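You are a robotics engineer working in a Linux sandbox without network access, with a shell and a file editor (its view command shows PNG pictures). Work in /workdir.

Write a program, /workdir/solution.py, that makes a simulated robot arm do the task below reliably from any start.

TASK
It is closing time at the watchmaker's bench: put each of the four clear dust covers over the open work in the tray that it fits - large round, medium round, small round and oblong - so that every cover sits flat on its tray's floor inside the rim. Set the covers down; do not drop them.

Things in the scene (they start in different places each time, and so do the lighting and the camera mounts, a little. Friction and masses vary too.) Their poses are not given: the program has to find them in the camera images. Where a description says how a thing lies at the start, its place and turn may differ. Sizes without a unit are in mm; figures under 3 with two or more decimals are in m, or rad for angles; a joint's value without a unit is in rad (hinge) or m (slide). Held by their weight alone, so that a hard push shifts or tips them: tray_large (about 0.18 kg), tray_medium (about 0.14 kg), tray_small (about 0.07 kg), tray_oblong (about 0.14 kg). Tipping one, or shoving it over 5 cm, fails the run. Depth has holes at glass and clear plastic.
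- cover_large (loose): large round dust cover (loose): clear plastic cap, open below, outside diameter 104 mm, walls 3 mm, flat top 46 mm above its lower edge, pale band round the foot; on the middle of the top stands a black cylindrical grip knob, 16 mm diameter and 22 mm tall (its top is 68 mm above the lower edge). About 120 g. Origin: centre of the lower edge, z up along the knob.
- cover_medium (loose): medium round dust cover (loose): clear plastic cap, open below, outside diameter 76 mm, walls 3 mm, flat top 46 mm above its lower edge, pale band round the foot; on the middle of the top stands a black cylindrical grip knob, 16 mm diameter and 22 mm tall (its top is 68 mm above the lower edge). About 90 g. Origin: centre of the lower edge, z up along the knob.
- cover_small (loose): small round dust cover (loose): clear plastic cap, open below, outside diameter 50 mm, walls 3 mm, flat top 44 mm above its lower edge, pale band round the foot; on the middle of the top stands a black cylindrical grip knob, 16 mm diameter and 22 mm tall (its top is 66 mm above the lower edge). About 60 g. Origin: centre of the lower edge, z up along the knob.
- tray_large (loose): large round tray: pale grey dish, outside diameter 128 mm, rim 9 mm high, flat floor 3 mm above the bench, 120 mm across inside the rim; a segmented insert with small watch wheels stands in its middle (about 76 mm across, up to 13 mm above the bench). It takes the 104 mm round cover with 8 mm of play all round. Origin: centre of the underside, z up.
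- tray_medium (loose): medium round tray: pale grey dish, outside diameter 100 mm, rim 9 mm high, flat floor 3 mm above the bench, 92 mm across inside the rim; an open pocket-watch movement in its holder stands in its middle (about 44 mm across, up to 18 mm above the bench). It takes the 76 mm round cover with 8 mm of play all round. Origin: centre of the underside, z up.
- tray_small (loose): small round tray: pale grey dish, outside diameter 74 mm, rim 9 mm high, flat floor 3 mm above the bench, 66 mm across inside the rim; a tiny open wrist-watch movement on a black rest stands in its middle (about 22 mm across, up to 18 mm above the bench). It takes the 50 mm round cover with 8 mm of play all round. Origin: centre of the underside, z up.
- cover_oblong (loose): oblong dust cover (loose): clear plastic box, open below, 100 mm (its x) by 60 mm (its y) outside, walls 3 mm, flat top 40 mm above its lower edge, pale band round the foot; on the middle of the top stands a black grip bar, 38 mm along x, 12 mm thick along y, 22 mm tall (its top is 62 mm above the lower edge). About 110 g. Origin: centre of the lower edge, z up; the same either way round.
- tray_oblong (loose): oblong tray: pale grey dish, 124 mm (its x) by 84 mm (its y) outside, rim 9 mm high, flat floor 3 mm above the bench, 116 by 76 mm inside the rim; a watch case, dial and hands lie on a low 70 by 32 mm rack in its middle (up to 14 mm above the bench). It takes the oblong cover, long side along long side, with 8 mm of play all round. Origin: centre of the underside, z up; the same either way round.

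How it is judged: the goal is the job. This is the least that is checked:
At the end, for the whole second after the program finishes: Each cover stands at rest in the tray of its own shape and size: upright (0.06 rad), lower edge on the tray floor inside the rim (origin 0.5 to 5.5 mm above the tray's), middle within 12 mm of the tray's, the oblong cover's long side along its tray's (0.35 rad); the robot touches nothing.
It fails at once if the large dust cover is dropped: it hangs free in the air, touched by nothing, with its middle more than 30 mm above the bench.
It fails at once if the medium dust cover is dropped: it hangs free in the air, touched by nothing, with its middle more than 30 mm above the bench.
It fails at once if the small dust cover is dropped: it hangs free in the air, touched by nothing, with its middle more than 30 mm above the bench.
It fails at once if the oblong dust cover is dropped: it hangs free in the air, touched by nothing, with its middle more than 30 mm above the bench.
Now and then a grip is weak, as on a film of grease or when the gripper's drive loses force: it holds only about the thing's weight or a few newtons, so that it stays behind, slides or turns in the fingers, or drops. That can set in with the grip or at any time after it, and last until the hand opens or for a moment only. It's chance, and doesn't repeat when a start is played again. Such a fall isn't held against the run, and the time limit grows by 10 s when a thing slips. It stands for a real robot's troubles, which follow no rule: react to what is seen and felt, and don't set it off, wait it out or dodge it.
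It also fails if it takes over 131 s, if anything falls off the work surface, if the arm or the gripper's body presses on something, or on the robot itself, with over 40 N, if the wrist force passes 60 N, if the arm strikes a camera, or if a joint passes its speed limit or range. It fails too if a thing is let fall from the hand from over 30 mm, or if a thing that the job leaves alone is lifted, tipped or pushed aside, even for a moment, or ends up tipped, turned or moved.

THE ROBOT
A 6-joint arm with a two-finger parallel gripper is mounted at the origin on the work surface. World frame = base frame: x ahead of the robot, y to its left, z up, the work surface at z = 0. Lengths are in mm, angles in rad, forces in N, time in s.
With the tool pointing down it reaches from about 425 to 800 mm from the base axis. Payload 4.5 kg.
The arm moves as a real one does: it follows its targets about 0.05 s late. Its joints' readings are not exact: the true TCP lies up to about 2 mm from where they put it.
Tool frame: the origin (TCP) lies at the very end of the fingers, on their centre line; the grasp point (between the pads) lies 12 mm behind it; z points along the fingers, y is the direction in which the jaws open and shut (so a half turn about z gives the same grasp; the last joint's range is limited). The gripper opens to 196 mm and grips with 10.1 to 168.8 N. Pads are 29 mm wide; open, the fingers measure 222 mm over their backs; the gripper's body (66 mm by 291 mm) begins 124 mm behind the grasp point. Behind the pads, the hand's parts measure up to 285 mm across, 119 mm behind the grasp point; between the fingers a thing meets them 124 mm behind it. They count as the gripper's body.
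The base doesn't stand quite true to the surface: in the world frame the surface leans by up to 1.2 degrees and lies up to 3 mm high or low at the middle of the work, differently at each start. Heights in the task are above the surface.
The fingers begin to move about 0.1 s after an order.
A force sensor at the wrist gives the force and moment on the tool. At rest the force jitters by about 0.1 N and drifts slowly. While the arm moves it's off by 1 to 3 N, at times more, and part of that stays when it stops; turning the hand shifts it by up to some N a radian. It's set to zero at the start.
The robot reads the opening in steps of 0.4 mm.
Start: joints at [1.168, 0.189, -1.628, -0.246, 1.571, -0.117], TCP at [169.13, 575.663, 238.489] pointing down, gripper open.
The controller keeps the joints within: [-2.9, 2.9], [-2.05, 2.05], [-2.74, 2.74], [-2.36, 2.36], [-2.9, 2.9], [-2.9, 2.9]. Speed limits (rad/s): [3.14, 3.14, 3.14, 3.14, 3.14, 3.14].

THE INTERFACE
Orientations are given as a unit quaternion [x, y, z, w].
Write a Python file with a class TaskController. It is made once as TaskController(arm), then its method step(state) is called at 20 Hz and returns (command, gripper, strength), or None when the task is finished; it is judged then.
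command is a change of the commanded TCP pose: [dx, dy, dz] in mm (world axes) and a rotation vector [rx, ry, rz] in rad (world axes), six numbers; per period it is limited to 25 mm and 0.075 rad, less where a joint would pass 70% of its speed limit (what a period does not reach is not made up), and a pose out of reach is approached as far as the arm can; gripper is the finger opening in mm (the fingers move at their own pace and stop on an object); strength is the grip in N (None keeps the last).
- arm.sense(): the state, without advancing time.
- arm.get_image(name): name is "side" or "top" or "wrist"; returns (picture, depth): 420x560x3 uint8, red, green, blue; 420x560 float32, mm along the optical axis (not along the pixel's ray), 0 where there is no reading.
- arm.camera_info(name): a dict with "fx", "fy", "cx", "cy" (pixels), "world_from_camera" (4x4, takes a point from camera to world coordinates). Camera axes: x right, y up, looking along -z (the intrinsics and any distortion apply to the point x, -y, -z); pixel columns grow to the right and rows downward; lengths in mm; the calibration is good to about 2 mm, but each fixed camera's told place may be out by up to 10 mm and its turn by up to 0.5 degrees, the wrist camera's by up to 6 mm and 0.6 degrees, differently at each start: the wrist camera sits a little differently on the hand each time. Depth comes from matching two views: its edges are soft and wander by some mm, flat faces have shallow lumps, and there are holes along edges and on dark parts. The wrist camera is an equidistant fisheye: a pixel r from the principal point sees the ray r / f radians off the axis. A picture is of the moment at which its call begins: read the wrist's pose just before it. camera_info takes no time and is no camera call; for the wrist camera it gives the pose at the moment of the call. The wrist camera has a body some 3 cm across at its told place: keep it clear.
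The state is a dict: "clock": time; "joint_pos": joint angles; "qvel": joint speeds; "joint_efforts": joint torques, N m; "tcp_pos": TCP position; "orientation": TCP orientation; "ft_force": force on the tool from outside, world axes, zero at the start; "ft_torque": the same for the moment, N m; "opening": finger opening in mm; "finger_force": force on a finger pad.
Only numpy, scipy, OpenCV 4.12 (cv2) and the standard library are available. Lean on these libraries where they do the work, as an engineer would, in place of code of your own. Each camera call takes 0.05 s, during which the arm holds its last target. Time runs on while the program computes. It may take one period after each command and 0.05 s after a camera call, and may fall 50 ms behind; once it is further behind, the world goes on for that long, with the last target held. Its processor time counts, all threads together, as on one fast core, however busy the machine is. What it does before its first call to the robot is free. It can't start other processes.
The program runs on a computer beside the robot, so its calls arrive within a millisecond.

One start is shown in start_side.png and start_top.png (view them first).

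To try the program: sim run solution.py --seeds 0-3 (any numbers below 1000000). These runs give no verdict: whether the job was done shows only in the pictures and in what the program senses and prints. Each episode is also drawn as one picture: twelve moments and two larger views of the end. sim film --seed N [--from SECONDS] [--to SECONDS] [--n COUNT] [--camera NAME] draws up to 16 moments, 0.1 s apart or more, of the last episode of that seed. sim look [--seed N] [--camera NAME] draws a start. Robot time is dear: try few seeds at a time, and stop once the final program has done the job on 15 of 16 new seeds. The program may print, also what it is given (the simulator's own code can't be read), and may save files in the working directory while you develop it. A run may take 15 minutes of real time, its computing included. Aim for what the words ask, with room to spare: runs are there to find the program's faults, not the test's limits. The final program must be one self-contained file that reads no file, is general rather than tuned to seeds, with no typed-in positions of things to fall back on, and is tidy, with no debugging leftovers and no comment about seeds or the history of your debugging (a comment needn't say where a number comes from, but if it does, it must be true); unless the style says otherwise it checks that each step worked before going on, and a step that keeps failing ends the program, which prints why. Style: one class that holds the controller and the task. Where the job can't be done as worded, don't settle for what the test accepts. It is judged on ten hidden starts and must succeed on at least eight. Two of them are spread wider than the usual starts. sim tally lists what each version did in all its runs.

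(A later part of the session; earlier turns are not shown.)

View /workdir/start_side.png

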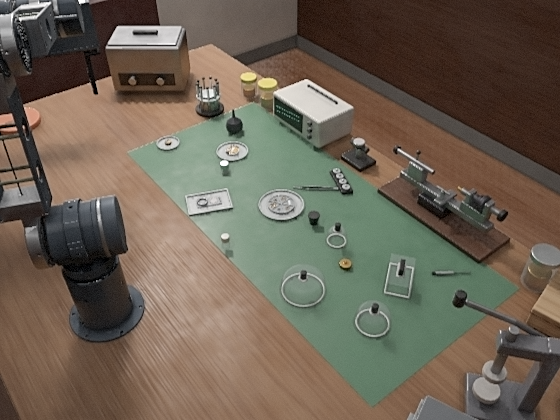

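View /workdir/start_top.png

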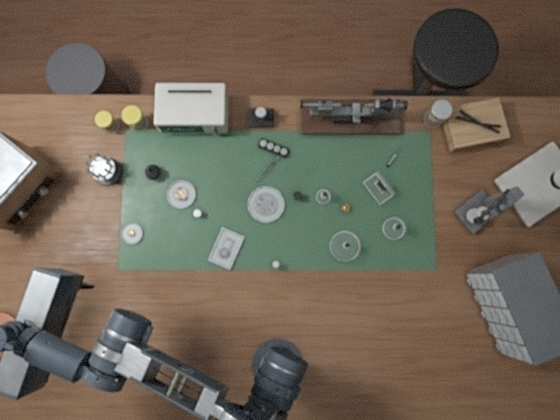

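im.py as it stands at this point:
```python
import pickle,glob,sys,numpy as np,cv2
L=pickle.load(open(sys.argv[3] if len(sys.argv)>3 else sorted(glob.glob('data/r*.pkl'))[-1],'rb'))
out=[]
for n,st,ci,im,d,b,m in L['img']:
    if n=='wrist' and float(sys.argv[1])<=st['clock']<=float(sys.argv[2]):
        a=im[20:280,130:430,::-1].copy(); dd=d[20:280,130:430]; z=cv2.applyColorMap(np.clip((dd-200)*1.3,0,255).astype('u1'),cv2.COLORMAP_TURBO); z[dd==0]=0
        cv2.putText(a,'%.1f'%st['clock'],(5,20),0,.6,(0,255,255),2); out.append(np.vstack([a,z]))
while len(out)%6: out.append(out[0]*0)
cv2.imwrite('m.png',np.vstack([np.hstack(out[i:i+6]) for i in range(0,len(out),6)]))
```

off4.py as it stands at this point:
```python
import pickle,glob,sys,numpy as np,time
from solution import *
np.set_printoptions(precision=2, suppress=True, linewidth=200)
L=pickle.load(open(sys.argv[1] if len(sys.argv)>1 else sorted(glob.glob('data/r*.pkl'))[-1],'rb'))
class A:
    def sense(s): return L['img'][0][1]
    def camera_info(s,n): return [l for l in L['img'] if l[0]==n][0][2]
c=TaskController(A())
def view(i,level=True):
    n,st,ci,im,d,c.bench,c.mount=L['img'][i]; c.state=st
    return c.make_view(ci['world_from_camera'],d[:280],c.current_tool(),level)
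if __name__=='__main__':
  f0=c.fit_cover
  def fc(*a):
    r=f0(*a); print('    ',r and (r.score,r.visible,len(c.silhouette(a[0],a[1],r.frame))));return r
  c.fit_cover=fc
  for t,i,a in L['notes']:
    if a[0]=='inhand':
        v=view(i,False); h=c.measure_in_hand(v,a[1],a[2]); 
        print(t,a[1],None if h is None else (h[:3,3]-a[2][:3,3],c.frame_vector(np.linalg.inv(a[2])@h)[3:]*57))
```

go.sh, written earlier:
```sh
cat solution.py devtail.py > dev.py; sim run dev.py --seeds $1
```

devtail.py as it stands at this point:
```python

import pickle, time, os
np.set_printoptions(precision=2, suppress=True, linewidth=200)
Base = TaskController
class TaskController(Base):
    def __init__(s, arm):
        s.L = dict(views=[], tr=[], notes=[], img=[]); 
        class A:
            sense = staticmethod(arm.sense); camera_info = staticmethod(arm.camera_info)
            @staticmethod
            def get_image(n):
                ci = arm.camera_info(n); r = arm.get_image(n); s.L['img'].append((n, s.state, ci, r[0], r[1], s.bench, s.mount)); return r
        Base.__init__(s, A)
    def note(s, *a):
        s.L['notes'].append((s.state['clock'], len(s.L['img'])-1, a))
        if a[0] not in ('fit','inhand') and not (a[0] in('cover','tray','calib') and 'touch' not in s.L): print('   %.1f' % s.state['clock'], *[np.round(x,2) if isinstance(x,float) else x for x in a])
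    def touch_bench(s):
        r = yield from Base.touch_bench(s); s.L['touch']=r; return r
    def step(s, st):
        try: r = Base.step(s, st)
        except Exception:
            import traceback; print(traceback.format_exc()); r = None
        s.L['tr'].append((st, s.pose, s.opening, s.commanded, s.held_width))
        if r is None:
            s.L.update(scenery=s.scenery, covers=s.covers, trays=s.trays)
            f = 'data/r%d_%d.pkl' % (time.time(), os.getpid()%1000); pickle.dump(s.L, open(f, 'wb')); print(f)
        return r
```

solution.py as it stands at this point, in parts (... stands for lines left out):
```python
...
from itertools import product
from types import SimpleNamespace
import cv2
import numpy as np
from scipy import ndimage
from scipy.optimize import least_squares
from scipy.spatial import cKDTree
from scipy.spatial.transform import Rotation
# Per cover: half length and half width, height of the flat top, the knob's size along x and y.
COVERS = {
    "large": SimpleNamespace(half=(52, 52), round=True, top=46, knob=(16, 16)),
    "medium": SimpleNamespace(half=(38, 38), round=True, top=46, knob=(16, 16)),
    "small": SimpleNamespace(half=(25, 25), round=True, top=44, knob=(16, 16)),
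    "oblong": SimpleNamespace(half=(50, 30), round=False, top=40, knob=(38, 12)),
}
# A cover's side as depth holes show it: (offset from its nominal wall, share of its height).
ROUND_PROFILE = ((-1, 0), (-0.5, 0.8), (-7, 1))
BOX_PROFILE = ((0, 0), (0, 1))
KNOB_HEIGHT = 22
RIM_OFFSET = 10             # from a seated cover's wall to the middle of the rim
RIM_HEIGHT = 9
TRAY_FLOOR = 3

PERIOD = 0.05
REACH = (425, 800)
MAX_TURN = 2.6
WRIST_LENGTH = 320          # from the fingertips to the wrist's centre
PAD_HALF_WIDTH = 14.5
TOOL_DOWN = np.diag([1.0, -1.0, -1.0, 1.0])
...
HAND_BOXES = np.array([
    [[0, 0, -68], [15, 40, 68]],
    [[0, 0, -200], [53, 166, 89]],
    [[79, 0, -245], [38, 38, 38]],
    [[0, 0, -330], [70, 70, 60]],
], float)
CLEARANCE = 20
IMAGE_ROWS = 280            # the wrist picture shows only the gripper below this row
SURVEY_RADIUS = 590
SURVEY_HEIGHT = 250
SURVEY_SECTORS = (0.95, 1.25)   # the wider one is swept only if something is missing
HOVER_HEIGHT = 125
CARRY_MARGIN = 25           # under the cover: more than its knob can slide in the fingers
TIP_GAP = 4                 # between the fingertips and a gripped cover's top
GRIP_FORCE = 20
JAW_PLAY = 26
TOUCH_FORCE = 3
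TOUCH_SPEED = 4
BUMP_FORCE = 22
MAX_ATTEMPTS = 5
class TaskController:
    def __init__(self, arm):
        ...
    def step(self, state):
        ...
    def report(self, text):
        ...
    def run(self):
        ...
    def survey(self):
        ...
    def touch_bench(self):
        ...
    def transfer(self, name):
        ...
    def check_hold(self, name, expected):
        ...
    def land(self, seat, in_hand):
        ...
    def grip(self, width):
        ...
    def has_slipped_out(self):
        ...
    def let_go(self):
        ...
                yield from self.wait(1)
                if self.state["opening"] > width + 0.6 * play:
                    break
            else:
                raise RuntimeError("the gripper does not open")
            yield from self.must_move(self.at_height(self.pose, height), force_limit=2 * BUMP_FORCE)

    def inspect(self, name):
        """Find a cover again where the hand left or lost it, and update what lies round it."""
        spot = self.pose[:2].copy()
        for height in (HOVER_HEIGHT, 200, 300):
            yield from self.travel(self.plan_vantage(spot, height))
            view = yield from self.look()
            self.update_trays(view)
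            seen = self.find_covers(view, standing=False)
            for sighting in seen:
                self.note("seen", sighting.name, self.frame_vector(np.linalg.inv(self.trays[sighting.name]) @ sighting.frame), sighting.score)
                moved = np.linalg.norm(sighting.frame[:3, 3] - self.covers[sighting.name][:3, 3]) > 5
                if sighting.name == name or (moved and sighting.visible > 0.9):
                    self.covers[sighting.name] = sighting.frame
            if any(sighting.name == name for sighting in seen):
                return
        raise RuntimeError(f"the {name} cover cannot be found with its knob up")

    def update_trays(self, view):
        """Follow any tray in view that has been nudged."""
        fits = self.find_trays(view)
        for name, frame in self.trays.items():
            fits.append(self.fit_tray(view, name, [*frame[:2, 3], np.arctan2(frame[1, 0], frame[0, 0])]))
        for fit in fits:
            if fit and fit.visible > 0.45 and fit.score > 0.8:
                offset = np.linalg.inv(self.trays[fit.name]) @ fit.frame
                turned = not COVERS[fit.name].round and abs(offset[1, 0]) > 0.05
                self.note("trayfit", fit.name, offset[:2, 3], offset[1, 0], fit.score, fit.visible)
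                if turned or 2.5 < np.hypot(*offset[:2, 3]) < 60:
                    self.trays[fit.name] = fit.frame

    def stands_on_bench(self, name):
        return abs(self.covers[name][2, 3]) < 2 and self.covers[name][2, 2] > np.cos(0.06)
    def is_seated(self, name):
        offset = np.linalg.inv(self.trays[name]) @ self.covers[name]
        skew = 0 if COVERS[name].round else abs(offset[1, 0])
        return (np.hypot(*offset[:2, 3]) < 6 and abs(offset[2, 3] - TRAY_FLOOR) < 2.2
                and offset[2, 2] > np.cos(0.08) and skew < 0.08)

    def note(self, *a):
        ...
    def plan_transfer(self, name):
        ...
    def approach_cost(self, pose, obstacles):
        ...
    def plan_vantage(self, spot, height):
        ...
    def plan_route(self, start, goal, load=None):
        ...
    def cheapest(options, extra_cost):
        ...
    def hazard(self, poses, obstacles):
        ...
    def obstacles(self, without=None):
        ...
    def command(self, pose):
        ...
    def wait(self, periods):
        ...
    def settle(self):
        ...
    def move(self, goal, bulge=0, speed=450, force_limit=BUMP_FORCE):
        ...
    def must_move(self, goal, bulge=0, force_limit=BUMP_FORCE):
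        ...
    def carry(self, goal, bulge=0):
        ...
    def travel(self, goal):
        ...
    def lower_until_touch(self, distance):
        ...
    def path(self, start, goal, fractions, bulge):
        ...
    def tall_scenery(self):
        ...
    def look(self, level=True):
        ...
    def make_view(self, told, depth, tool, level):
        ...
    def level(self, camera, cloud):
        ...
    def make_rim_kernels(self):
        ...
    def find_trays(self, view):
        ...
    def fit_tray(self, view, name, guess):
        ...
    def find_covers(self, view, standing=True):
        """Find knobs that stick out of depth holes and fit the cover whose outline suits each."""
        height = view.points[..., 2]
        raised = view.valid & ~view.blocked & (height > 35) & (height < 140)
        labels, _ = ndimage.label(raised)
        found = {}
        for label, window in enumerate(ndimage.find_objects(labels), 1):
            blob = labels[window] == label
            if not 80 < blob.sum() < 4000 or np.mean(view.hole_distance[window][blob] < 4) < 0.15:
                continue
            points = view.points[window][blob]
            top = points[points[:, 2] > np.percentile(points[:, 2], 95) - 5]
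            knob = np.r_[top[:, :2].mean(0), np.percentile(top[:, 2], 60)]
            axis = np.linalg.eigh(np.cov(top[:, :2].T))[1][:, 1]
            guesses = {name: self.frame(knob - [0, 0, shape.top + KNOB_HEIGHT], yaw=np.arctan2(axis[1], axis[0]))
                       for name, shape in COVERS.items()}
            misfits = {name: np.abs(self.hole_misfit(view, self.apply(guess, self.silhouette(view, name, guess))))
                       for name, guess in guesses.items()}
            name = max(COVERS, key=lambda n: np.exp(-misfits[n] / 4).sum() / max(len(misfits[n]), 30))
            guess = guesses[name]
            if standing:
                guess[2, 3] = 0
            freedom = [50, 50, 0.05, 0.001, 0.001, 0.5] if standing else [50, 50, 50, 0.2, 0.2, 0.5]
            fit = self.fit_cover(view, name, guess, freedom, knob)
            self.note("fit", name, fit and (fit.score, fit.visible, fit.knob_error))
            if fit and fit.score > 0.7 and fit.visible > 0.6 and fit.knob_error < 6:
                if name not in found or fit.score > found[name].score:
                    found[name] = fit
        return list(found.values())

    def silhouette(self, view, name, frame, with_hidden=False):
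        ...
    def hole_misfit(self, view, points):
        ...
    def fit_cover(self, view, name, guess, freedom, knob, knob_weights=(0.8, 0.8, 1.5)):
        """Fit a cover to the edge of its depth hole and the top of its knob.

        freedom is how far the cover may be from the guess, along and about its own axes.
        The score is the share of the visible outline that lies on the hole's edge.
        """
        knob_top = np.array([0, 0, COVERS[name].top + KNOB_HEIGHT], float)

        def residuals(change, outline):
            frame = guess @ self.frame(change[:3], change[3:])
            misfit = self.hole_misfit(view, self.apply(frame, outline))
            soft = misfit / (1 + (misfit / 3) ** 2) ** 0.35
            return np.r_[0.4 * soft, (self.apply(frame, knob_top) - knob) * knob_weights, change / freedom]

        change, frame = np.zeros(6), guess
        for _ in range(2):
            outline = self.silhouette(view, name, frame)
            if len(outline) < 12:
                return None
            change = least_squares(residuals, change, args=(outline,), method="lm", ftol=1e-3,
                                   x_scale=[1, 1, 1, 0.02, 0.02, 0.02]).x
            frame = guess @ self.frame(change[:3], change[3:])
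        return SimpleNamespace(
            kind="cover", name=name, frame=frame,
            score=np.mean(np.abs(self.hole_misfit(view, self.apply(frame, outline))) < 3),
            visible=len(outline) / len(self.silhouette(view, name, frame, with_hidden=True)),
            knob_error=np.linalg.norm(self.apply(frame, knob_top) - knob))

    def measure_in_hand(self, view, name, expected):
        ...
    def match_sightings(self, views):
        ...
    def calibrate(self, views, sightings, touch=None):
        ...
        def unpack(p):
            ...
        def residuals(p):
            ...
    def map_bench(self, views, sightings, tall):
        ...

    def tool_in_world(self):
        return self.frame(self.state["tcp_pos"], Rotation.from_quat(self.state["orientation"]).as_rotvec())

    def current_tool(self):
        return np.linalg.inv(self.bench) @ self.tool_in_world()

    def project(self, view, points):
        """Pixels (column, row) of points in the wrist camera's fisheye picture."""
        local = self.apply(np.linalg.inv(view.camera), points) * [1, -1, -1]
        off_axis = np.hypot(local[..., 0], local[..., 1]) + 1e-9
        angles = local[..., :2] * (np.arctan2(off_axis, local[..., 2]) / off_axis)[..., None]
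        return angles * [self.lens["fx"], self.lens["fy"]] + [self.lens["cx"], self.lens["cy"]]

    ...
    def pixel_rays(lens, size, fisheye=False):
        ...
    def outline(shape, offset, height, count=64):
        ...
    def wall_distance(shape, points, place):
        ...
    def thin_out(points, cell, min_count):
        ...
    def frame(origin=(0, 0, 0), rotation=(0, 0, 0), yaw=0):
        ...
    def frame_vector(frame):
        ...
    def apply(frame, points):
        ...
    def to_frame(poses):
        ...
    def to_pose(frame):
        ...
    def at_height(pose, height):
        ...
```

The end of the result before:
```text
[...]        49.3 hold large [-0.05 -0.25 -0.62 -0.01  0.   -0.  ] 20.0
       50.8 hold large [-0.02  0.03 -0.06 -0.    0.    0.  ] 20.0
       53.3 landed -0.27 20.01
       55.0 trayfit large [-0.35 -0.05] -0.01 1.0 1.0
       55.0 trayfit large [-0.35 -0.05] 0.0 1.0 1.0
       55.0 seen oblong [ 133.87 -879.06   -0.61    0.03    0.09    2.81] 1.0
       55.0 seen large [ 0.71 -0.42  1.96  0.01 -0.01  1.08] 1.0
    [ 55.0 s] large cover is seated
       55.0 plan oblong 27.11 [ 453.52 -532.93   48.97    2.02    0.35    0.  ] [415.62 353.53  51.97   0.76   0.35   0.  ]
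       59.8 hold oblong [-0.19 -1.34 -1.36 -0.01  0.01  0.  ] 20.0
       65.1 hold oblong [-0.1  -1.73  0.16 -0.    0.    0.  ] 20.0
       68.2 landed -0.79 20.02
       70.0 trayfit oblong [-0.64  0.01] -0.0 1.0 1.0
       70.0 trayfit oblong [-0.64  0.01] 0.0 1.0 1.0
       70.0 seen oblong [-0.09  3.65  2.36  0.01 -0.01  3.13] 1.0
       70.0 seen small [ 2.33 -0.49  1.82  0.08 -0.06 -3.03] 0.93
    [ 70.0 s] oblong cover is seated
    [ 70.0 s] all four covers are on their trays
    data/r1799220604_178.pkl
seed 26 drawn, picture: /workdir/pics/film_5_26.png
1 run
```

```bash
cd /workdir; python3 im.py 55 72; sim film --seed 26 --from 56.5 --to 61.5 --n 12
```

View /workdir/m.png

View /workdir/pics/film_5_26.png

```text
picture: /workdir/pics/part_0_26.png
```

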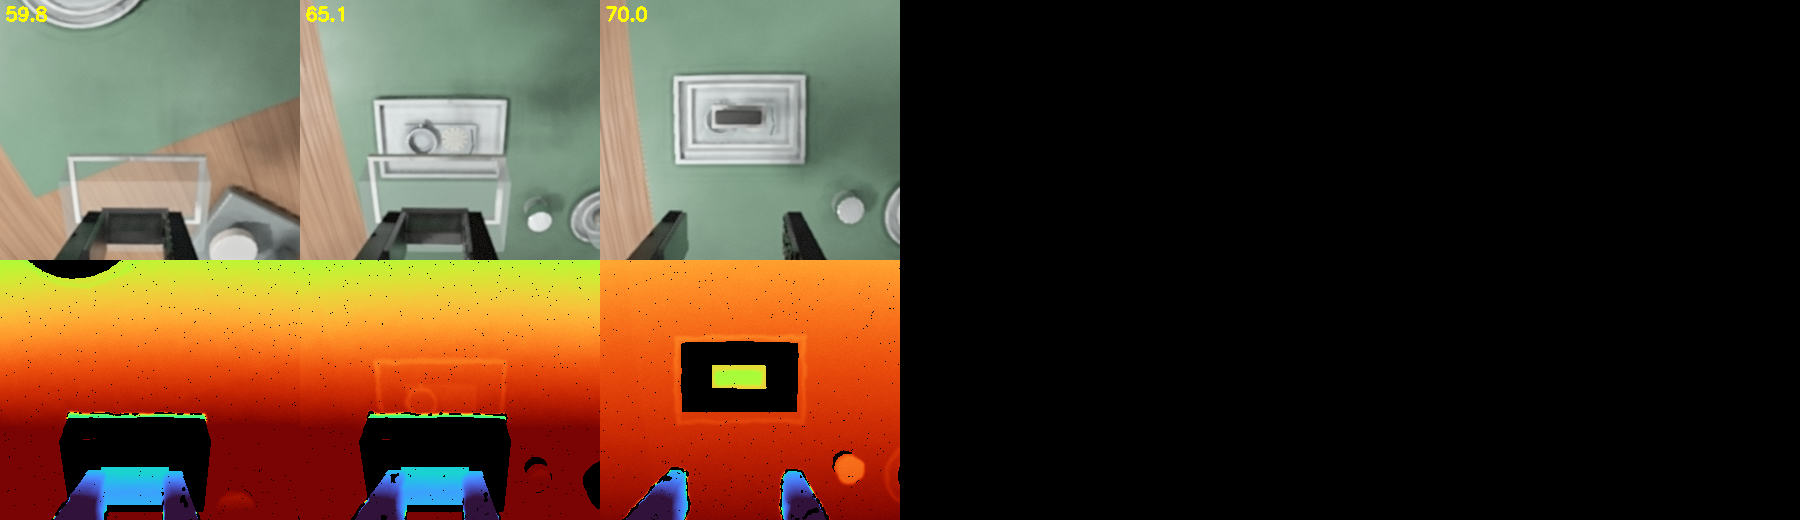

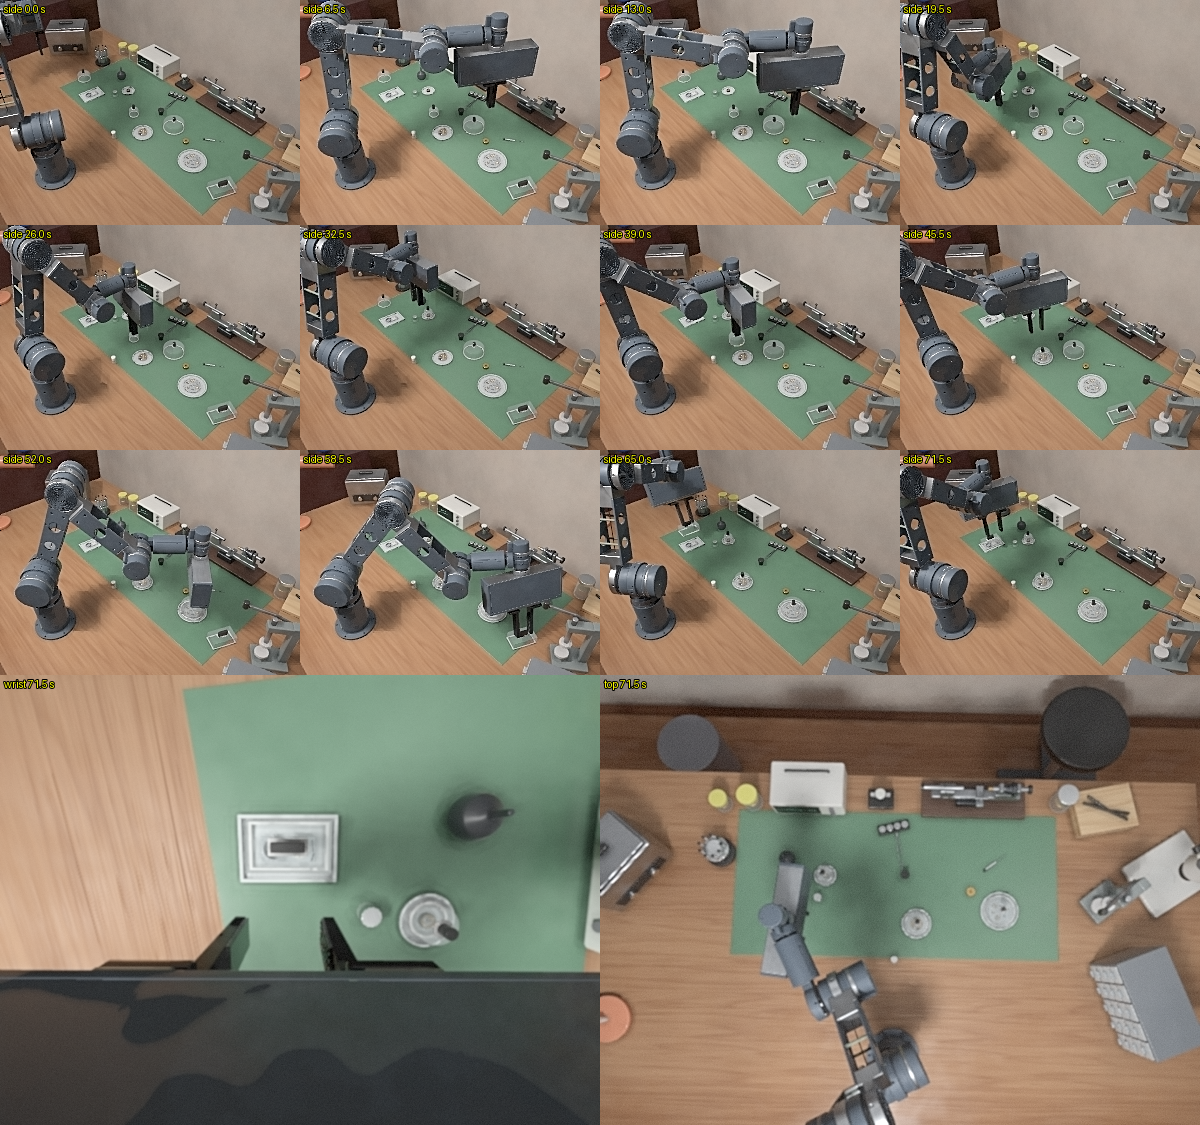

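```bash
cd /workdir; cat > off5.py <<'E'
import sys,glob,solution
sys.argv=sys.argv[:1]
import off4
from off4 import *
c.note=lambda *a:0
V=[];Hh=[]
for f in sorted(glob.glob('data/r*.pkl'))[1:]:
    off4.L=L=pickle.load(open(f,'rb')); c.lens=[l for l in L['img'] if l[0]=='wrist'][0][2]; c.rays=c.pixel_rays(c.lens,(280,560),True)
    first={}
    for t,i,a in L['notes']:
        if a[0]=='inhand': Hh.append((c.lens,view(i,False),a[1],first.setdefault(a[1],a[2])))
    for i in sorted({i for t,i,a in L['notes'] if a[0]=='fit'}): V.append((c.lens,view(i)))
for foot,off in ((0,0),(.07,0),(.12,0),(.17,0),(.12,-.6),(.07,-.6)):
    solution.ROUND_PROFILE=((off,foot),(-.5,.8),(-7,1)); solution.BOX_PROFILE=((off,foot),(0,1))
    e={n:[] for n in COVERS};tl={n:[] for n in COVERS};h=[]
    for c.lens,v in V:
        for f in c.find_covers(v,False):
            e[f.name].append(np.abs(c.hole_misfit(v,c.apply(f.frame,c.silhouette(v,f.name,f.frame)))).clip(0,3).mean()); tl[f.name].append(np.arccos(f.frame[2,2]))
    for c.lens,v,n,x in Hh:
        m=c.measure_in_hand(v,n,x); h.append(m[0,3]-x[0,3])
    print(foot,off,[(len(e[n]),round(float(np.mean(e[n])),2),np.percentile(tl[n],[50,100])) for n in e]);print(np.array(h)[::2])
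E
OMP_NUM_THREADS=1 python3 off5.py
```

```text
0 0 [(14, 0.59, array([0.02, 0.04])), (15, 0.56, array([0.03, 0.05])), (20, 0.67, array([0.04, 0.24])), (12, 0.55, array([0.03, 0.07]))]
[-0.74  0.05 -0.87 -0.03 -1.13 -2.41 -1.97 -1.26 -2.01 -1.77 -0.87 -0.54 -0.79]
0.07 0 [(15, 0.58, array([0.02, 0.14])), (15, 0.52, array([0.02, 0.03])), (20, 0.64, array([0.03, 0.3 ])), (12, 0.52, array([0.02, 0.05]))]
[-0.51  0.15 -0.47  0.09 -0.68 -1.59 -1.63 -1.07 -1.62 -1.2  -0.45 -0.3  -0.86]
0.12 0 [(15, 0.58, array([0.01, 0.14])), (16, 0.59, array([0.02, 0.18])), (20, 0.64, array([0.02, 0.32])), (12, 0.5, array([0.02, 0.04]))]
[-0.35  0.16 -0.22  0.2  -0.37 -0.85 -1.38 -0.76 -1.24 -0.82 -0.19 -0.28 -0.19]
0.17 0 [(15, 0.59, array([0.01, 0.13])), (16, 0.61, array([0.01, 0.17])), (20, 0.63, array([0.02, 0.39])), (12, 0.5, array([0.02, 0.04]))]
[-0.17  0.34 -0.09  0.53 -0.02 -0.15 -1.16 -0.45 -0.87 -0.4  -0.02 -0.23  0.29]
0.12 -0.6 [(14, 0.63, array([0.01, 0.13])), (16, 0.64, array([0.01, 0.17])), (20, 0.69, array([0.02, 0.36])), (12, 0.52, array([0.02, 0.05]))]
[ 0.24  0.81  0.31  0.72  0.3  -0.21 -0.81 -0.07 -0.47 -0.1   0.47  0.08 -0.02]
0.07 -0.6 [(14, 0.62, array([0.01, 0.13])), (16, 0.64, array([0.01, 0.17])), (20, 0.68, array([0.02, 0.31])), (12, 0.5, array([0.02, 0.05]))]
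[ 0.08  0.61  0.08  0.47  0.01 -1.   -1.04 -0.4  -0.91 -0.48  0.17  0.03 -0.46]
```

```bash
cd /workdir; python3 - <<'E'
s=open('solution.py').read()
def rep(a,b):
    global s
    assert s.count(a)==1,(s.count(a),a); s=s.replace(a,b)
def sec(a,b,new):
    global s
    i=s.index(a); j=s.index(b,i); s=s[:i]+new+s[j:]
sec("# A cover's side as","KNOB_HEIGHT = 22",'''# A cover's clear side, above its foot band: (offset from its nominal wall, share of its height).
ROUND_PROFILE = ((-0.3, 0.15), (-0.5, 0.8), (-7, 1))
BOX_PROFILE = ((-0.3, 0.15), (0, 1))
''')
sec("    def inspect(","    def update_trays(",'''    def inspect(self, name):
        """Find a cover again where the hand left or lost it, and any neighbour that it has shifted."""
        seen = yield from self.locate(name, self.pose[:2])
        for other, sighting in seen.items():
            if np.linalg.norm(self.knob_top(other, sighting.frame) - self.knob_top(other, self.covers[other])) > 6:
                yield from self.locate(other, sighting.frame[:2, 3])

    def locate(self, name, spot):
        """Measure a cover from straight above, searching from higher up if need be. Returns all seen."""
        height = HOVER_HEIGHT
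        for _ in range(5):
            yield from self.travel(self.plan_vantage(spot, height))
            view = yield from self.look()
            self.update_trays(view)
            seen = {sighting.name: sighting for sighting in self.find_covers(view, standing=False)}
            for sighting in seen.values(): self.note("seen", sighting.name, self.frame_vector(np.linalg.inv(self.trays[sighting.name]) @ sighting.frame), sighting.score)
            if name not in seen:
                height = min(height + 90, 305)
                continue
            self.covers[name] = seen[name].frame
            knob = self.knob_top(name, self.covers[name])[:2]
            if np.linalg.norm(knob - spot) < 35:
                return seen
            spot, height = knob, HOVER_HEIGHT
        raise RuntimeError(f"the {name} cover cannot be found with its knob up")

''')
rep('''    def project(self''','''    def knob_top(self, name, frame):
        return self.apply(frame, np.array([0, 0, COVERS[name].top + KNOB_HEIGHT]))

    def project(self''')
rep('''        knob_top = np.array([0, 0, COVERS[name].top + KNOB_HEIGHT], float)

''','')
s=s.replace("self.apply(frame, knob_top)","self.knob_top(name, frame)")
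rep("np.percentile(top[:, 2], 60)","np.percentile(top[:, 2], 80)")
rep("np.hypot(*offset[:2, 3]) < 6 and abs(offset[2, 3] - TRAY_FLOOR) < 2.2","np.hypot(*offset[:2, 3]) < 6 and abs(offset[2, 3] - TRAY_FLOOR) < 2")
open('solution.py','w').write(s)
E
sed -i "s/not in ('fit','inhand')/not in ('fit','inhand','trayfit','cover','tray')/" devtail.py
sh go.sh 100-105 | cut -c1-170
```

```text
seed 100: ran (71.36 s, 2.01 s of it while the program computed)
  peaks (forces smoothed over 0.04 s; joint_speed as a share of its limit): {'wrist_N': 17.59, 'joint_speed': 0.44}
  printed:
       23.3 calib [ 0.43  4.23  0.8   0.02  0.05  0.28  3.8  -0.08  0.51] 0.17 0.34 1.26
       23.3 plan large 1.66 [561.79 300.23  50.    -0.26   0.     0.  ] [ 352.95 -252.96   53.     -0.16    0.      0.  ]
       26.7 hold large [ 0.36  0.07 -0.3  -0.   -0.    0.  ] 20.0
       30.6 hold large [ 0.   -0.06 -0.09 -0.    0.    0.  ] 20.0
       32.9 landed 0.35 20.0
       35.8 seen oblong [ 217.97 -745.66   -0.21   -0.02    0.01    1.56] 0.98
       35.8 seen large [-0.25 -0.03  3.   -0.01 -0.   -2.66] 1.0
    [ 35.8 s] large cover is seated
       35.8 plan small 1.95 [ 536.82 -148.46   48.     -0.43    0.      0.  ] [559.39 177.13  51.    -0.3    0.     0.  ]
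       39.6 hold small [-0.18  0.13 -0.55 -0.    0.   -0.  ] 20.0
       41.7 hold small [ 0.07  0.    0.05 -0.    0.   -0.  ] 20.0
       44.2 landed -0.29 20.0
       45.8 seen small [ 1.99  0.38  2.61  0.04 -0.02 -2.62] 1.0
    [ 45.8 s] small cover is seated
       45.8 plan medium 0.47 [473.15 486.53  50.    -0.29   0.     0.  ] [ 648.41 -306.94   53.     -0.34    0.      0.  ]
       49.2 hold medium [ 0.6  -0.13 -0.46 -0.01  0.   -0.01] 20.0
       53.6 hold medium [-0.08 -0.17  0.1  -0.    0.   -0.  ] 20.0
       56.4 landed -0.56 20.02
       58.0 seen medium [ 0.77 -0.09  2.29 -0.   -0.    1.25] 1.0
       58.0 seen oblong [ 219.25 -745.29   -0.53    0.01    0.02    1.56] 0.98
    [ 58.0 s] medium cover is seated
       58.0 plan oblong 1.86 [ 439.3  -390.33   44.     -1.01    0.      0.  ] [342.98 380.98  47.    -1.     0.     0.  ]
       61.3 hold oblong [-0.06 -0.04 -0.66  0.01 -0.   -0.01] 20.0
       65.9 hold oblong [ 0.27  0.13  0.11  0.   -0.   -0.  ] 20.0
       68.1 landed 0.99 20.01
       69.8 seen oblong [ 0.86  1.47  2.72  0.05  0.02 -3.13] 1.0
    [ 69.8 s] oblong cover is seated
    [ 69.8 s] all four covers are on their trays
    data/r1799220732_656.pkl
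seed 101: ran (69.68 s, 2.03 s of it while the program computed)
  peaks (forces smoothed over 0.04 s; joint_speed as a share of its limit): {'wrist_N': 11.16, 'joint_speed': 0.44}
  printed:
       23.6 calib [  0.16   3.32  -1.65   0.21   0.12  -0.36 -13.52  -0.46  -1.2 ] 0.17 0.34 0.86
       23.6 plan small 1.78 [533.43 206.71  48.    -0.21   0.     0.  ] [ 541.79 -262.96   51.      0.05    0.      0.  ]
       27.1 hold small [ 0.1   0.05 -0.37  0.   -0.    0.  ] 20.0
       29.6 hold small [ 0.04  0.01  0.09  0.   -0.    0.  ] 20.0
       31.9 landed -0.33 20.0
       33.6 seen small [ 2.05 -0.36  2.44 -0.03 -0.01  1.67] 1.0
    [ 33.6 s] small cover is seated
       33.6 plan oblong 4.18 [ 424.1  -194.91   44.     -1.67    0.      0.  ] [420.59 284.17  47.    -0.53   0.     0.  ]
       37.7 hold oblong [-0.04  0.12 -0.08  0.    0.   -0.01] 20.0
       41.3 hold oblong [-0.04  0.03 -0.04  0.   -0.   -0.  ] 20.0
       43.7 landed 0.52 20.01
       45.3 seen oblong [-0.23  0.75  2.26 -0.02  0.02 -3.14] 1.0
       45.3 seen large [-106.51  597.87   -0.49   -0.01    0.02    1.96] 1.0
    [ 45.3 s] oblong cover is seated
       45.3 plan large 0.82 [439.89 142.31  50.    -0.62   0.     0.  ] [ 541.45 -456.19   53.     -0.48    0.      0.  ]
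       48.2 hold large [-0.58 -0.03 -0.33  0.    0.    0.  ] 20.0
       51.9 hold large [-0.1  -0.01  0.02  0.    0.   -0.  ] 20.0
       54.5 landed -0.87 20.0
       56.1 seen large [ 0.84 -0.6   2.27 -0.   -0.    1.12] 1.0
    [ 56.1 s] large cover is seated
       56.1 plan medium 0.58 [ 337.15 -317.6    50.     -0.13    0.      0.  ] [402.87 457.72  53.    -0.07   0.     0.  ]
       59.1 hold medium [-0.55  0.21 -0.19 -0.    0.01 -0.01] 20.0
       63.9 hold medium [-0.16  0.05  0.1   0.    0.    0.  ] 20.0
       66.5 landed 0.06 20.02
       68.2 seen medium [ 0.04  0.64  2.56  0.   -0.02  2.75] 1.0
       68.2 seen oblong [-2.21  0.37  2.69  0.14  0.05  3.12] 0.97
    [ 68.2 s] medium cover is seated
    [ 68.2 s] all four covers are on their trays
    data/r1799220727_661.pkl
seed 102: ran (63.57 s, 2.02 s of it while the program computed)
  peaks (forces smoothed over 0.04 s; joint_speed as a share of its limit): {'wrist_N': 15.23, 'joint_speed': 0.44}
  printed:
       21.3 calib [ 1.76 -3.26  5.69  0.03  0.27 -0.15 -3.3   0.65 -0.15] 0.17 0.45 1.78
       21.3 plan large 1.73 [541.71 337.03  50.    -0.46   0.     0.  ] [ 294.32 -358.22   53.     -0.3     0.      0.  ]
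       24.4 hold large [-0.34  0.17  0.66  0.    0.01  0.  ] 20.0
       28.9 hold large [-0.06 -0.13  0.02 -0.    0.    0.  ] 20.0
       30.9 landed 1.12 20.02
       32.4 seen large [ 0.34 -0.76  3.02 -0.    0.    1.34] 1.0
    [ 32.4 s] large cover is seated
       32.4 plan medium 4.03 [ 502.56 -479.52   50.      1.67    0.      0.  ] [ 419.52 -236.29   53.      1.69    0.      0.  ]
       37.8 hold medium [ 0.33 -0.28  0.15 -0.01 -0.01  0.  ] 20.0
       39.5 hold medium [ 0.01  0.11  0.05 -0.   -0.    0.  ] 20.0
       41.6 landed 0.85 20.01
       43.2 seen medium [ 0.11 -1.38  3.21  0.01 -0.    2.28] 1.0
    [ 43.2 s] medium cover is seated
       43.2 plan small 1.86 [538.19  62.66  48.     0.18   0.     0.  ] [643.95 142.11  51.     0.17   0.     0.  ]
       47.1 hold small [ 0.04 -0.31  0.58  0.   -0.    0.  ] 20.0
       48.4 hold small [ 0.17 -0.02 -0.03  0.   -0.   -0.  ] 20.0
       50.7 landed -0.0 20.0
       52.4 seen small [ 1.35  0.93  2.84  0.   -0.02  2.94] 1.0
    [ 52.4 s] small cover is seated
       52.4 plan oblong 1.83 [386.32 231.38  44.     0.89   0.     0.  ] [ 570.95 -157.06   47.      0.74    0.      0.  ]
       55.7 hold oblong [-0.34 -0.06  0.81 -0.    0.   -0.  ] 20.0
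       58.2 hold oblong [-0.04 -0.2   0.05 -0.    0.   -0.  ] 20.0
       60.4 landed 0.95 20.0
       62.1 seen oblong [ 1.83  0.31  2.68  0.03  0.04 -3.14] 1.0
    [ 62.1 s] oblong cover is seated
    [ 62.1 s] all four covers are on their trays
    data/r1799220724_659.pkl
seed 103: ran (69.98 s, 2.08 s of it while the program computed)
  peaks (forces smoothed over 0.04 s; joint_speed as a share of its limit): {'wrist_N': 13.83, 'joint_speed': 0.44}
  printed:
       23.1 calib [-2.62  2.44  0.91  0.23  0.04  0.12 -8.07  0.09 -0.64] 0.18 0.32 0.68
       23.1 plan oblong 3.34 [377.34 387.03  44.     0.47   0.     0.  ] [530.77 -14.93  47.    -0.35   0.     0.  ]
       27.6 hold oblong [-1.13  0.03  0.01 -0.    0.   -0.  ] 20.0
       30.3 hold oblong [-0.05 -0.09 -0.09 -0.    0.    0.  ] 20.0
       32.9 landed -0.02 20.01
       34.6 seen small [   6.54 -332.17   -0.62   -0.01    0.01    1.62] 1.0
       34.6 seen oblong [ 1.47  0.24  2.44  0.01 -0.01 -3.13] 1.0
    [ 34.6 s] oblong cover is seated
       34.6 plan small 0.54 [ 516.02 -157.67   48.     -0.28    0.      0.  ] [508.91 174.74  51.    -0.33   0.     0.  ]
       37.4 hold small [-0.21  0.38 -0.59 -0.   -0.    0.  ] 20.0
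       40.3 hold small [-0.08 -0.05  0.05 -0.   -0.    0.01] 20.0
       42.8 landed -0.31 20.0
       44.4 seen oblong [ 1.14  0.14  2.23  0.01 -0.04 -3.14] 0.98
       44.4 seen small [ 1.59  1.34  2.49  0.01 -0.01  0.94] 1.0
       44.4 seen medium [ 97.66 679.05  -0.49   0.02  -0.01   2.67] 1.0
    [ 44.4 s] small cover is seated
       44.4 plan medium 0.53 [482.86 362.99  50.    -0.3    0.     0.  ] [ 386.44 -316.06   53.     -0.1     0.      0.  ]
       47.4 hold medium [-0.08 -0.06 -0.72 -0.   -0.    0.  ] 20.0
       51.7 hold medium [ 0.04  0.08  0.16  0.   -0.    0.  ] 20.0
       54.1 landed -0.01 20.02
       55.8 seen medium [ 0.09  0.01  2.9   0.02 -0.01 -2.59] 1.0
    [ 55.8 s] medium cover is seated
       55.8 plan large 3.18 [ 504.16 -460.71   50.      1.38    0.      0.  ] [680.74 193.93  53.     1.3    0.     0.  ]
       60.5 hold large [-0.17 -0.06 -1.16 -0.    0.    0.  ] 20.0
       64.1 hold large [-0.01  0.03  0.08 -0.    0.    0.  ] 20.0
       66.8 landed -1.28 20.01
       68.5 seen large [ 1.83  0.4   2.39 -0.01 -0.01  2.86] 1.0
       68.5 seen small [1.82 1.29 2.52 0.02 0.03 1.24] 0.93
    [ 68.5 s] large cover is seated
    [ 68.5 s] all four covers are on their trays
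    data/r1799220733_660.pkl
seed 104: ran (68.87 s, 1.97 s of it while the program computed)
  peaks (forces smoothed over 0.04 s; joint_speed as a share of its limit): {'wrist_N': 12.25, 'joint_speed': 0.44}
  printed:
       23.9 calib [ 1.99  4.38 -2.48 -0.07  0.24 -0.07  2.87  0.56  0.42] 0.17 0.49 1.51
       23.9 plan small 1.64 [321.96 360.24  48.    -0.12   0.     0.  ] [ 630.11 -249.07   51.     -0.02    0.      0.  ]
       27.6 hold small [-0.65  0.28 -1.07  0.   -0.    0.  ] 20.0
       31.7 hold small [-0.1   0.06 -7.02  0.   -0.    0.  ] 20.0
       34.7 landed -1.75 20.0
       36.3 seen small [ 2.46 -0.31  2.43  0.03 -0.02 -2.43] 1.0
    [ 36.3 s] small cover is seated
       36.3 plan large 0.53 [ 470.15 -279.71   50.      0.12    0.      0.  ] [ 542.57 -151.43   53.      0.27    0.      0.  ]
       39.0 hold large [ 0.06  0.34 -2.08  0.    0.   -0.  ] 20.0
       40.2 hold large [-0.18  0.46 -0.04  0.01  0.    0.  ] 20.0
       43.0 landed -1.48 20.0
       44.6 seen small [ 0.3   0.63  1.91 -0.01  0.01  2.14] 1.0
       44.6 seen large [ 0.93  0.44  1.77  0.01 -0.01  1.3 ] 1.0
       44.6 seen oblong [-173.66 -425.32   -0.94    0.03   -0.03    2.67] 1.0
    [ 44.6 s] large cover is seated
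       44.6 plan oblong 1.24 [447.41  16.31  44.    -0.25   0.     0.  ] [501.76 473.06  47.    -0.49   0.     0.  ]
       47.6 hold oblong [-1.92  0.32 -1.39 -0.    0.   -0.01] 20.0
       50.8 hold oblong [-0.03 -0.03 -0.02 -0.    0.   -0.  ] 20.0
       53.6 landed -1.12 20.01
       55.2 seen medium [146.58 740.12  -0.59  -0.03   0.02   2.58] 1.0
       55.2 seen oblong [ 3.06  1.2   2.41  0.05  0.02 -3.14] 1.0
    [ 55.2 s] oblong cover is seated
       55.2 plan medium 0.7 [606.81 285.32  50.    -0.3    0.     0.  ] [ 460.53 -453.52   53.     -0.01    0.      0.  ]
       58.5 hold medium [ 1.04  0.3  -1.89  0.    0.    0.  ] 20.0
       62.5 hold medium [ 0.38 -0.25 -4.39 -0.01  0.    0.01] 20.0
       65.7 landed -1.21 20.02
       67.3 seen medium [ 1.59  2.18  2.51  0.02 -0.   -3.  ] 1.0
       67.3 seen small [ 1.08 -0.28  1.81  0.02 -0.07  1.12] 0.87
    [ 67.3 s] medium cover is seated
    [ 67.3 s] all four covers are on their trays
    data/r1799220802_298.pkl
seed 105: ran (70.45 s, 2.1 s of it while the program computed)
  peaks (forces smoothed over 0.04 s; joint_speed as a share of its limit): {'wrist_N': 8.75, 'joint_speed': 0.44}
  printed:
       23.1 calib [-4.65 -0.25 -0.56 -0.01  0.04 -0.51  6.06 -0.09  0.44] 0.14 0.2 0.58
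       23.1 plan medium 12.19 [431.94 509.61  52.88  -0.14   0.2    0.  ] [ 487.25 -507.67   55.88    1.58    0.2     0.  ]
       26.9 hold medium [ 0.18 -0.24  0.25  0.   -0.   -0.  ] 20.0
       32.6 hold medium [ 0.03  0.03 -0.11 -0.   -0.    0.  ] 20.0
       35.2 landed -0.08 20.01
       39.0 seen medium [ 0.38 -1.17  3.06  0.01  0.01  1.43] 1.0
    [ 39.0 s] medium cover is seated
       39.0 plan small 0.27 [ 510.9  -196.5    48.      0.12    0.      0.  ] [ 582.91 -112.77   51.      0.18    0.      0.  ]
       42.0 hold small [-0.62  0.33 -0.43 -0.   -0.    0.  ] 20.0
       43.2 hold small [ 0.01 -0.03  0.09 -0.   -0.    0.  ] 20.0
       45.5 landed 0.01 20.0
       47.2 seen small [0.96 0.78 2.68 0.01 0.   2.19] 1.0
    [ 47.2 s] small cover is seated
       47.2 plan oblong 3.84 [465.88 -17.51  44.     1.59   0.     0.  ] [ 361.22 -247.56   47.      0.23    0.      0.  ]
       51.0 hold oblong [ 0.    0.07  0.07 -0.    0.   -0.  ] 19.99
       53.3 hold oblong [-0.1  -0.04 -0.12 -0.    0.01  0.01] 19.99
       55.3 landed 1.14 20.0
       58.3 seen oblong [-0.2  -0.94  2.81  0.02  0.04  3.14] 1.0
    [ 58.3 s] oblong cover is seated
       58.3 plan large 2.02 [528.2  185.14  50.     0.31   0.     0.  ] [319.22 331.86  53.     0.36   0.     0.  ]
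       62.5 hold large [ 0.05 -0.36 -0.01 -0.   -0.    0.  ] 20.0
       64.2 hold large [ 0.02 -0.22  0.01 -0.   -0.   -0.  ] 20.0
       66.5 landed 0.64 20.0
       68.9 seen large [ 0.34  0.65  2.96  0.01  0.01 -2.38] 1.0
    [ 68.9 s] large cover is seated
    [ 68.9 s] all four covers are on their trays
    data/r1799220806_523.pkl
seed 100 drawn, picture: /workdir/pics/film_11_100.png
seed 101 drawn, picture: /workdir/pics/film_11_101.png
seed 102 drawn, picture: /workdir/pics/film_11_102.png
seed 103 drawn, picture: /workdir/pics/film_11_103.png
seed 104 drawn, picture: /workdir/pics/film_11_104.png
seed 105 drawn, picture: /workdir/pics/film_11_105.png
6 run
```

```bash
cd /workdir; sed -i 's/ and abs(offset\[2, 3\] - TRAY_FLOOR) < 2$/ and 0.5 < offset[2, 3] < TRAY_FLOOR + 2/' solution.py; grep -n "TRAY_FLOOR + 2" solution.py
cat > inject.py <<'E'

Dev = TaskController
class TaskController(Dev):
    n = 0; done = set(); left = None; cur = None
    def transfer(s, name):
        s.cur = name; s.n = 0
        return (yield from Dev.transfer(s, name))
    def carry(s, goal, bulge=0):
        s.n += 1
        if s.n == 2 and s.cur not in s.done and len(s.done) < 3:
            s.done = s.done | {s.cur}; s.left = int(np.linalg.norm(goal[:2]-s.pose[:2])/213*20*np.random.uniform(.3, .9))+5
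        return (yield from Dev.carry(s, goal, bulge))
    def step(s, st):
        r = Dev.step(s, st)
        if r is not None and s.left is not None:
            s.left -= 1
            if s.left == 0: print('INJECT', st['clock'], st['tcp_pos'])
            if s.left <= 0: r = (r[0], (s.held_width or 16) + 4, r[2])
            if s.left <= -3: s.left = None
        return r
E
cat solution.py devtail.py inject.py > devdrop.py; sim run devdrop.py --seeds 106 | cut -c1-170
```

```text
279:        return (np.hypot(*offset[:2, 3]) < 6 and 0.5 < offset[2, 3] < TRAY_FLOOR + 2
seed 106: ran (90.62 s, 2.92 s of it while the program computed)
  peaks (forces smoothed over 0.04 s; joint_speed as a share of its limit): {'wrist_N': 14.32, 'joint_speed': 0.45}
  printed:
       24.0 calib [-1.77  1.41 -4.12 -0.01 -0.38 -0.01 -7.05  0.65 -0.82] 0.16 0.54 1.56
       24.0 plan medium 1.78 [413.56 180.59  50.    -0.22   0.     0.  ] [420.05 383.    53.     0.05   0.     0.  ]
       27.4 hold medium [-0.22  0.45 -1.23 -0.    0.01 -0.01] 20.0
    INJECT 27.9083 [405.95 203.29  97.68]
    [ 28.4 s] medium cover: slipped out while being carried
       30.2 seen medium [ -18.08 -150.22   -0.81    0.01    0.01   -2.55] 1.0
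       31.3 seen medium [ -17.84 -150.92   -0.59   -0.     -0.02    1.31] 1.0
    [ 31.3 s] medium cover is not seated
       31.3 plan medium 1.41 [401.77 231.56  49.4    0.01  -0.02   0.  ] [420.05 383.    53.     0.05   0.     0.  ]
       34.8 hold medium [ 0.39 -0.28 -0.62 -0.    0.01  0.  ] 20.0
       36.4 hold medium [-0.14 -0.13 -0.09 -0.    0.01  0.  ] 20.0
       39.0 landed -1.13 20.02
       40.7 seen medium [ 0.62  0.55  2.29  0.01 -0.02  2.97] 1.0
    [ 40.7 s] medium cover is seated
       40.7 plan large 0.18 [626.1  159.32  50.     0.09   0.     0.  ] [ 394.09 -179.49   53.      0.04    0.      0.  ]
       43.9 hold large [-0.38  0.4  -2.03  0.    0.   -0.  ] 20.0
    INJECT 45.55 [ 463.62 -101.14   94.96]
    [ 46.0 s] large cover: slipped out while being carried
       48.9 seen large [45.97 47.83  5.38 -0.12 -0.07 -2.5 ] 1.0
       48.9 seen small [   1.91 -119.11   -0.96    0.03   -0.04   -2.96] 0.91
       49.6 seen large [45.62 48.39  5.26 -0.14 -0.07 -2.8 ] 1.0
    [ 49.6 s] large cover is not seated
       49.6 plan large 2.22 [ 444.03 -127.79   54.96    1.01    0.11    0.01] [ 394.09 -179.49   53.      0.82    0.      0.  ]
    [ 52.3 s] large cover: slipped out while being lifted
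       53.9 seen large [45.82 47.84  5.01 -0.14 -0.06 -2.48] 1.0
       53.9 seen small [   1.62 -119.71   -1.1    -0.03    0.02    1.9 ] 0.93
    [ 53.9 s] large cover is not seated
       53.9 plan large 1.45 [ 444.22 -127.8    54.67    0.93    0.12   -0.01] [ 394.09 -179.49   53.      0.82    0.      0.  ]
       56.4 hold large [-0.4   0.01 -0.68 -0.   -0.   -0.  ] 19.99
       57.3 hold large [-0.02  0.08  0.21  0.   -0.    0.  ] 19.99
       59.9 landed -1.12 20.0
       62.3 seen large [-0.21  0.18  2.15 -0.01  0.01 -2.65] 1.0
       62.3 seen small [   1.67 -119.58   -0.99    0.03   -0.05   -2.68] 0.93
    [ 62.3 s] large cover is seated
       62.3 plan oblong 2.87 [ 453.02 -408.03   44.      1.84    0.      0.  ] [507.58 -16.69  47.     0.51   0.     0.  ]
       65.4 hold oblong [ 1.17  0.11 -1.42 -0.    0.   -0.  ] 18.58
    INJECT 67.1667 [502.9  -71.82 119.9 ]
    [ 67.6 s] oblong cover: slipped out while being carried
       69.3 seen oblong [ 9.84  3.    1.98 -0.05 -0.05  3.13] 1.0
       69.3 seen small [   2.63 -119.73   -1.31   -0.05    0.06    2.05] 0.85
    [ 69.3 s] oblong cover is not seated
       69.3 plan oblong 1.03 [514.34 -11.23  45.94   0.49  -0.03   0.03] [507.58 -16.69  47.     0.51   0.     0.  ]
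    [ 71.5 s] oblong cover: slipped out while being lifted
       73.0 seen oblong [ 7.78  1.41  1.69 -0.03 -0.02  3.13] 1.0
       73.0 seen small [   2.64 -119.31   -1.09   -0.04    0.04    1.59] 0.87
    [ 73.0 s] oblong cover is not seated
       73.0 plan oblong 0.8 [514.53 -10.57  45.68   0.49  -0.02   0.01] [508.87 -14.53  47.     0.5    0.     0.  ]
       75.6 hold oblong [ 1.69 -0.03  0.01  0.   -0.01 -0.  ] 19.98
       76.0 hold oblong [ 0.1   0.04 -0.1   0.   -0.01 -0.  ] 19.98
       78.7 landed -1.17 19.98
       80.3 seen oblong [ 2.66  0.06  1.68  0.03  0.03 -3.14] 1.0
       80.3 seen small [   2.6  -118.99   -1.32   -0.03    0.03    1.47] 0.85
    [ 80.3 s] oblong cover is seated
       80.3 plan small 0.66 [ 561.31 -287.9    48.      0.28    0.      0.  ] [ 558.35 -167.57   51.      0.29    0.      0.  ]
       83.5 hold small [ 0.6  -0.16 -1.72 -0.   -0.   -0.  ] 20.0
       84.7 hold small [ 0.11  0.03  0.07 -0.   -0.   -0.  ] 20.0
       87.4 landed -1.67 20.0
       89.1 seen small [ 1.32  0.54  2.04  0.   -0.02  1.84] 1.0
       89.1 seen oblong [ 2.16 -1.43  1.82  0.02  0.05 -3.14] 1.0
    [ 89.1 s] small cover is seated
    [ 89.1 s] all four covers are on their trays
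    data/r1799220926_633.pkl
seed 106 drawn, picture: /workdir/pics/film_12_106.png
1 run
```

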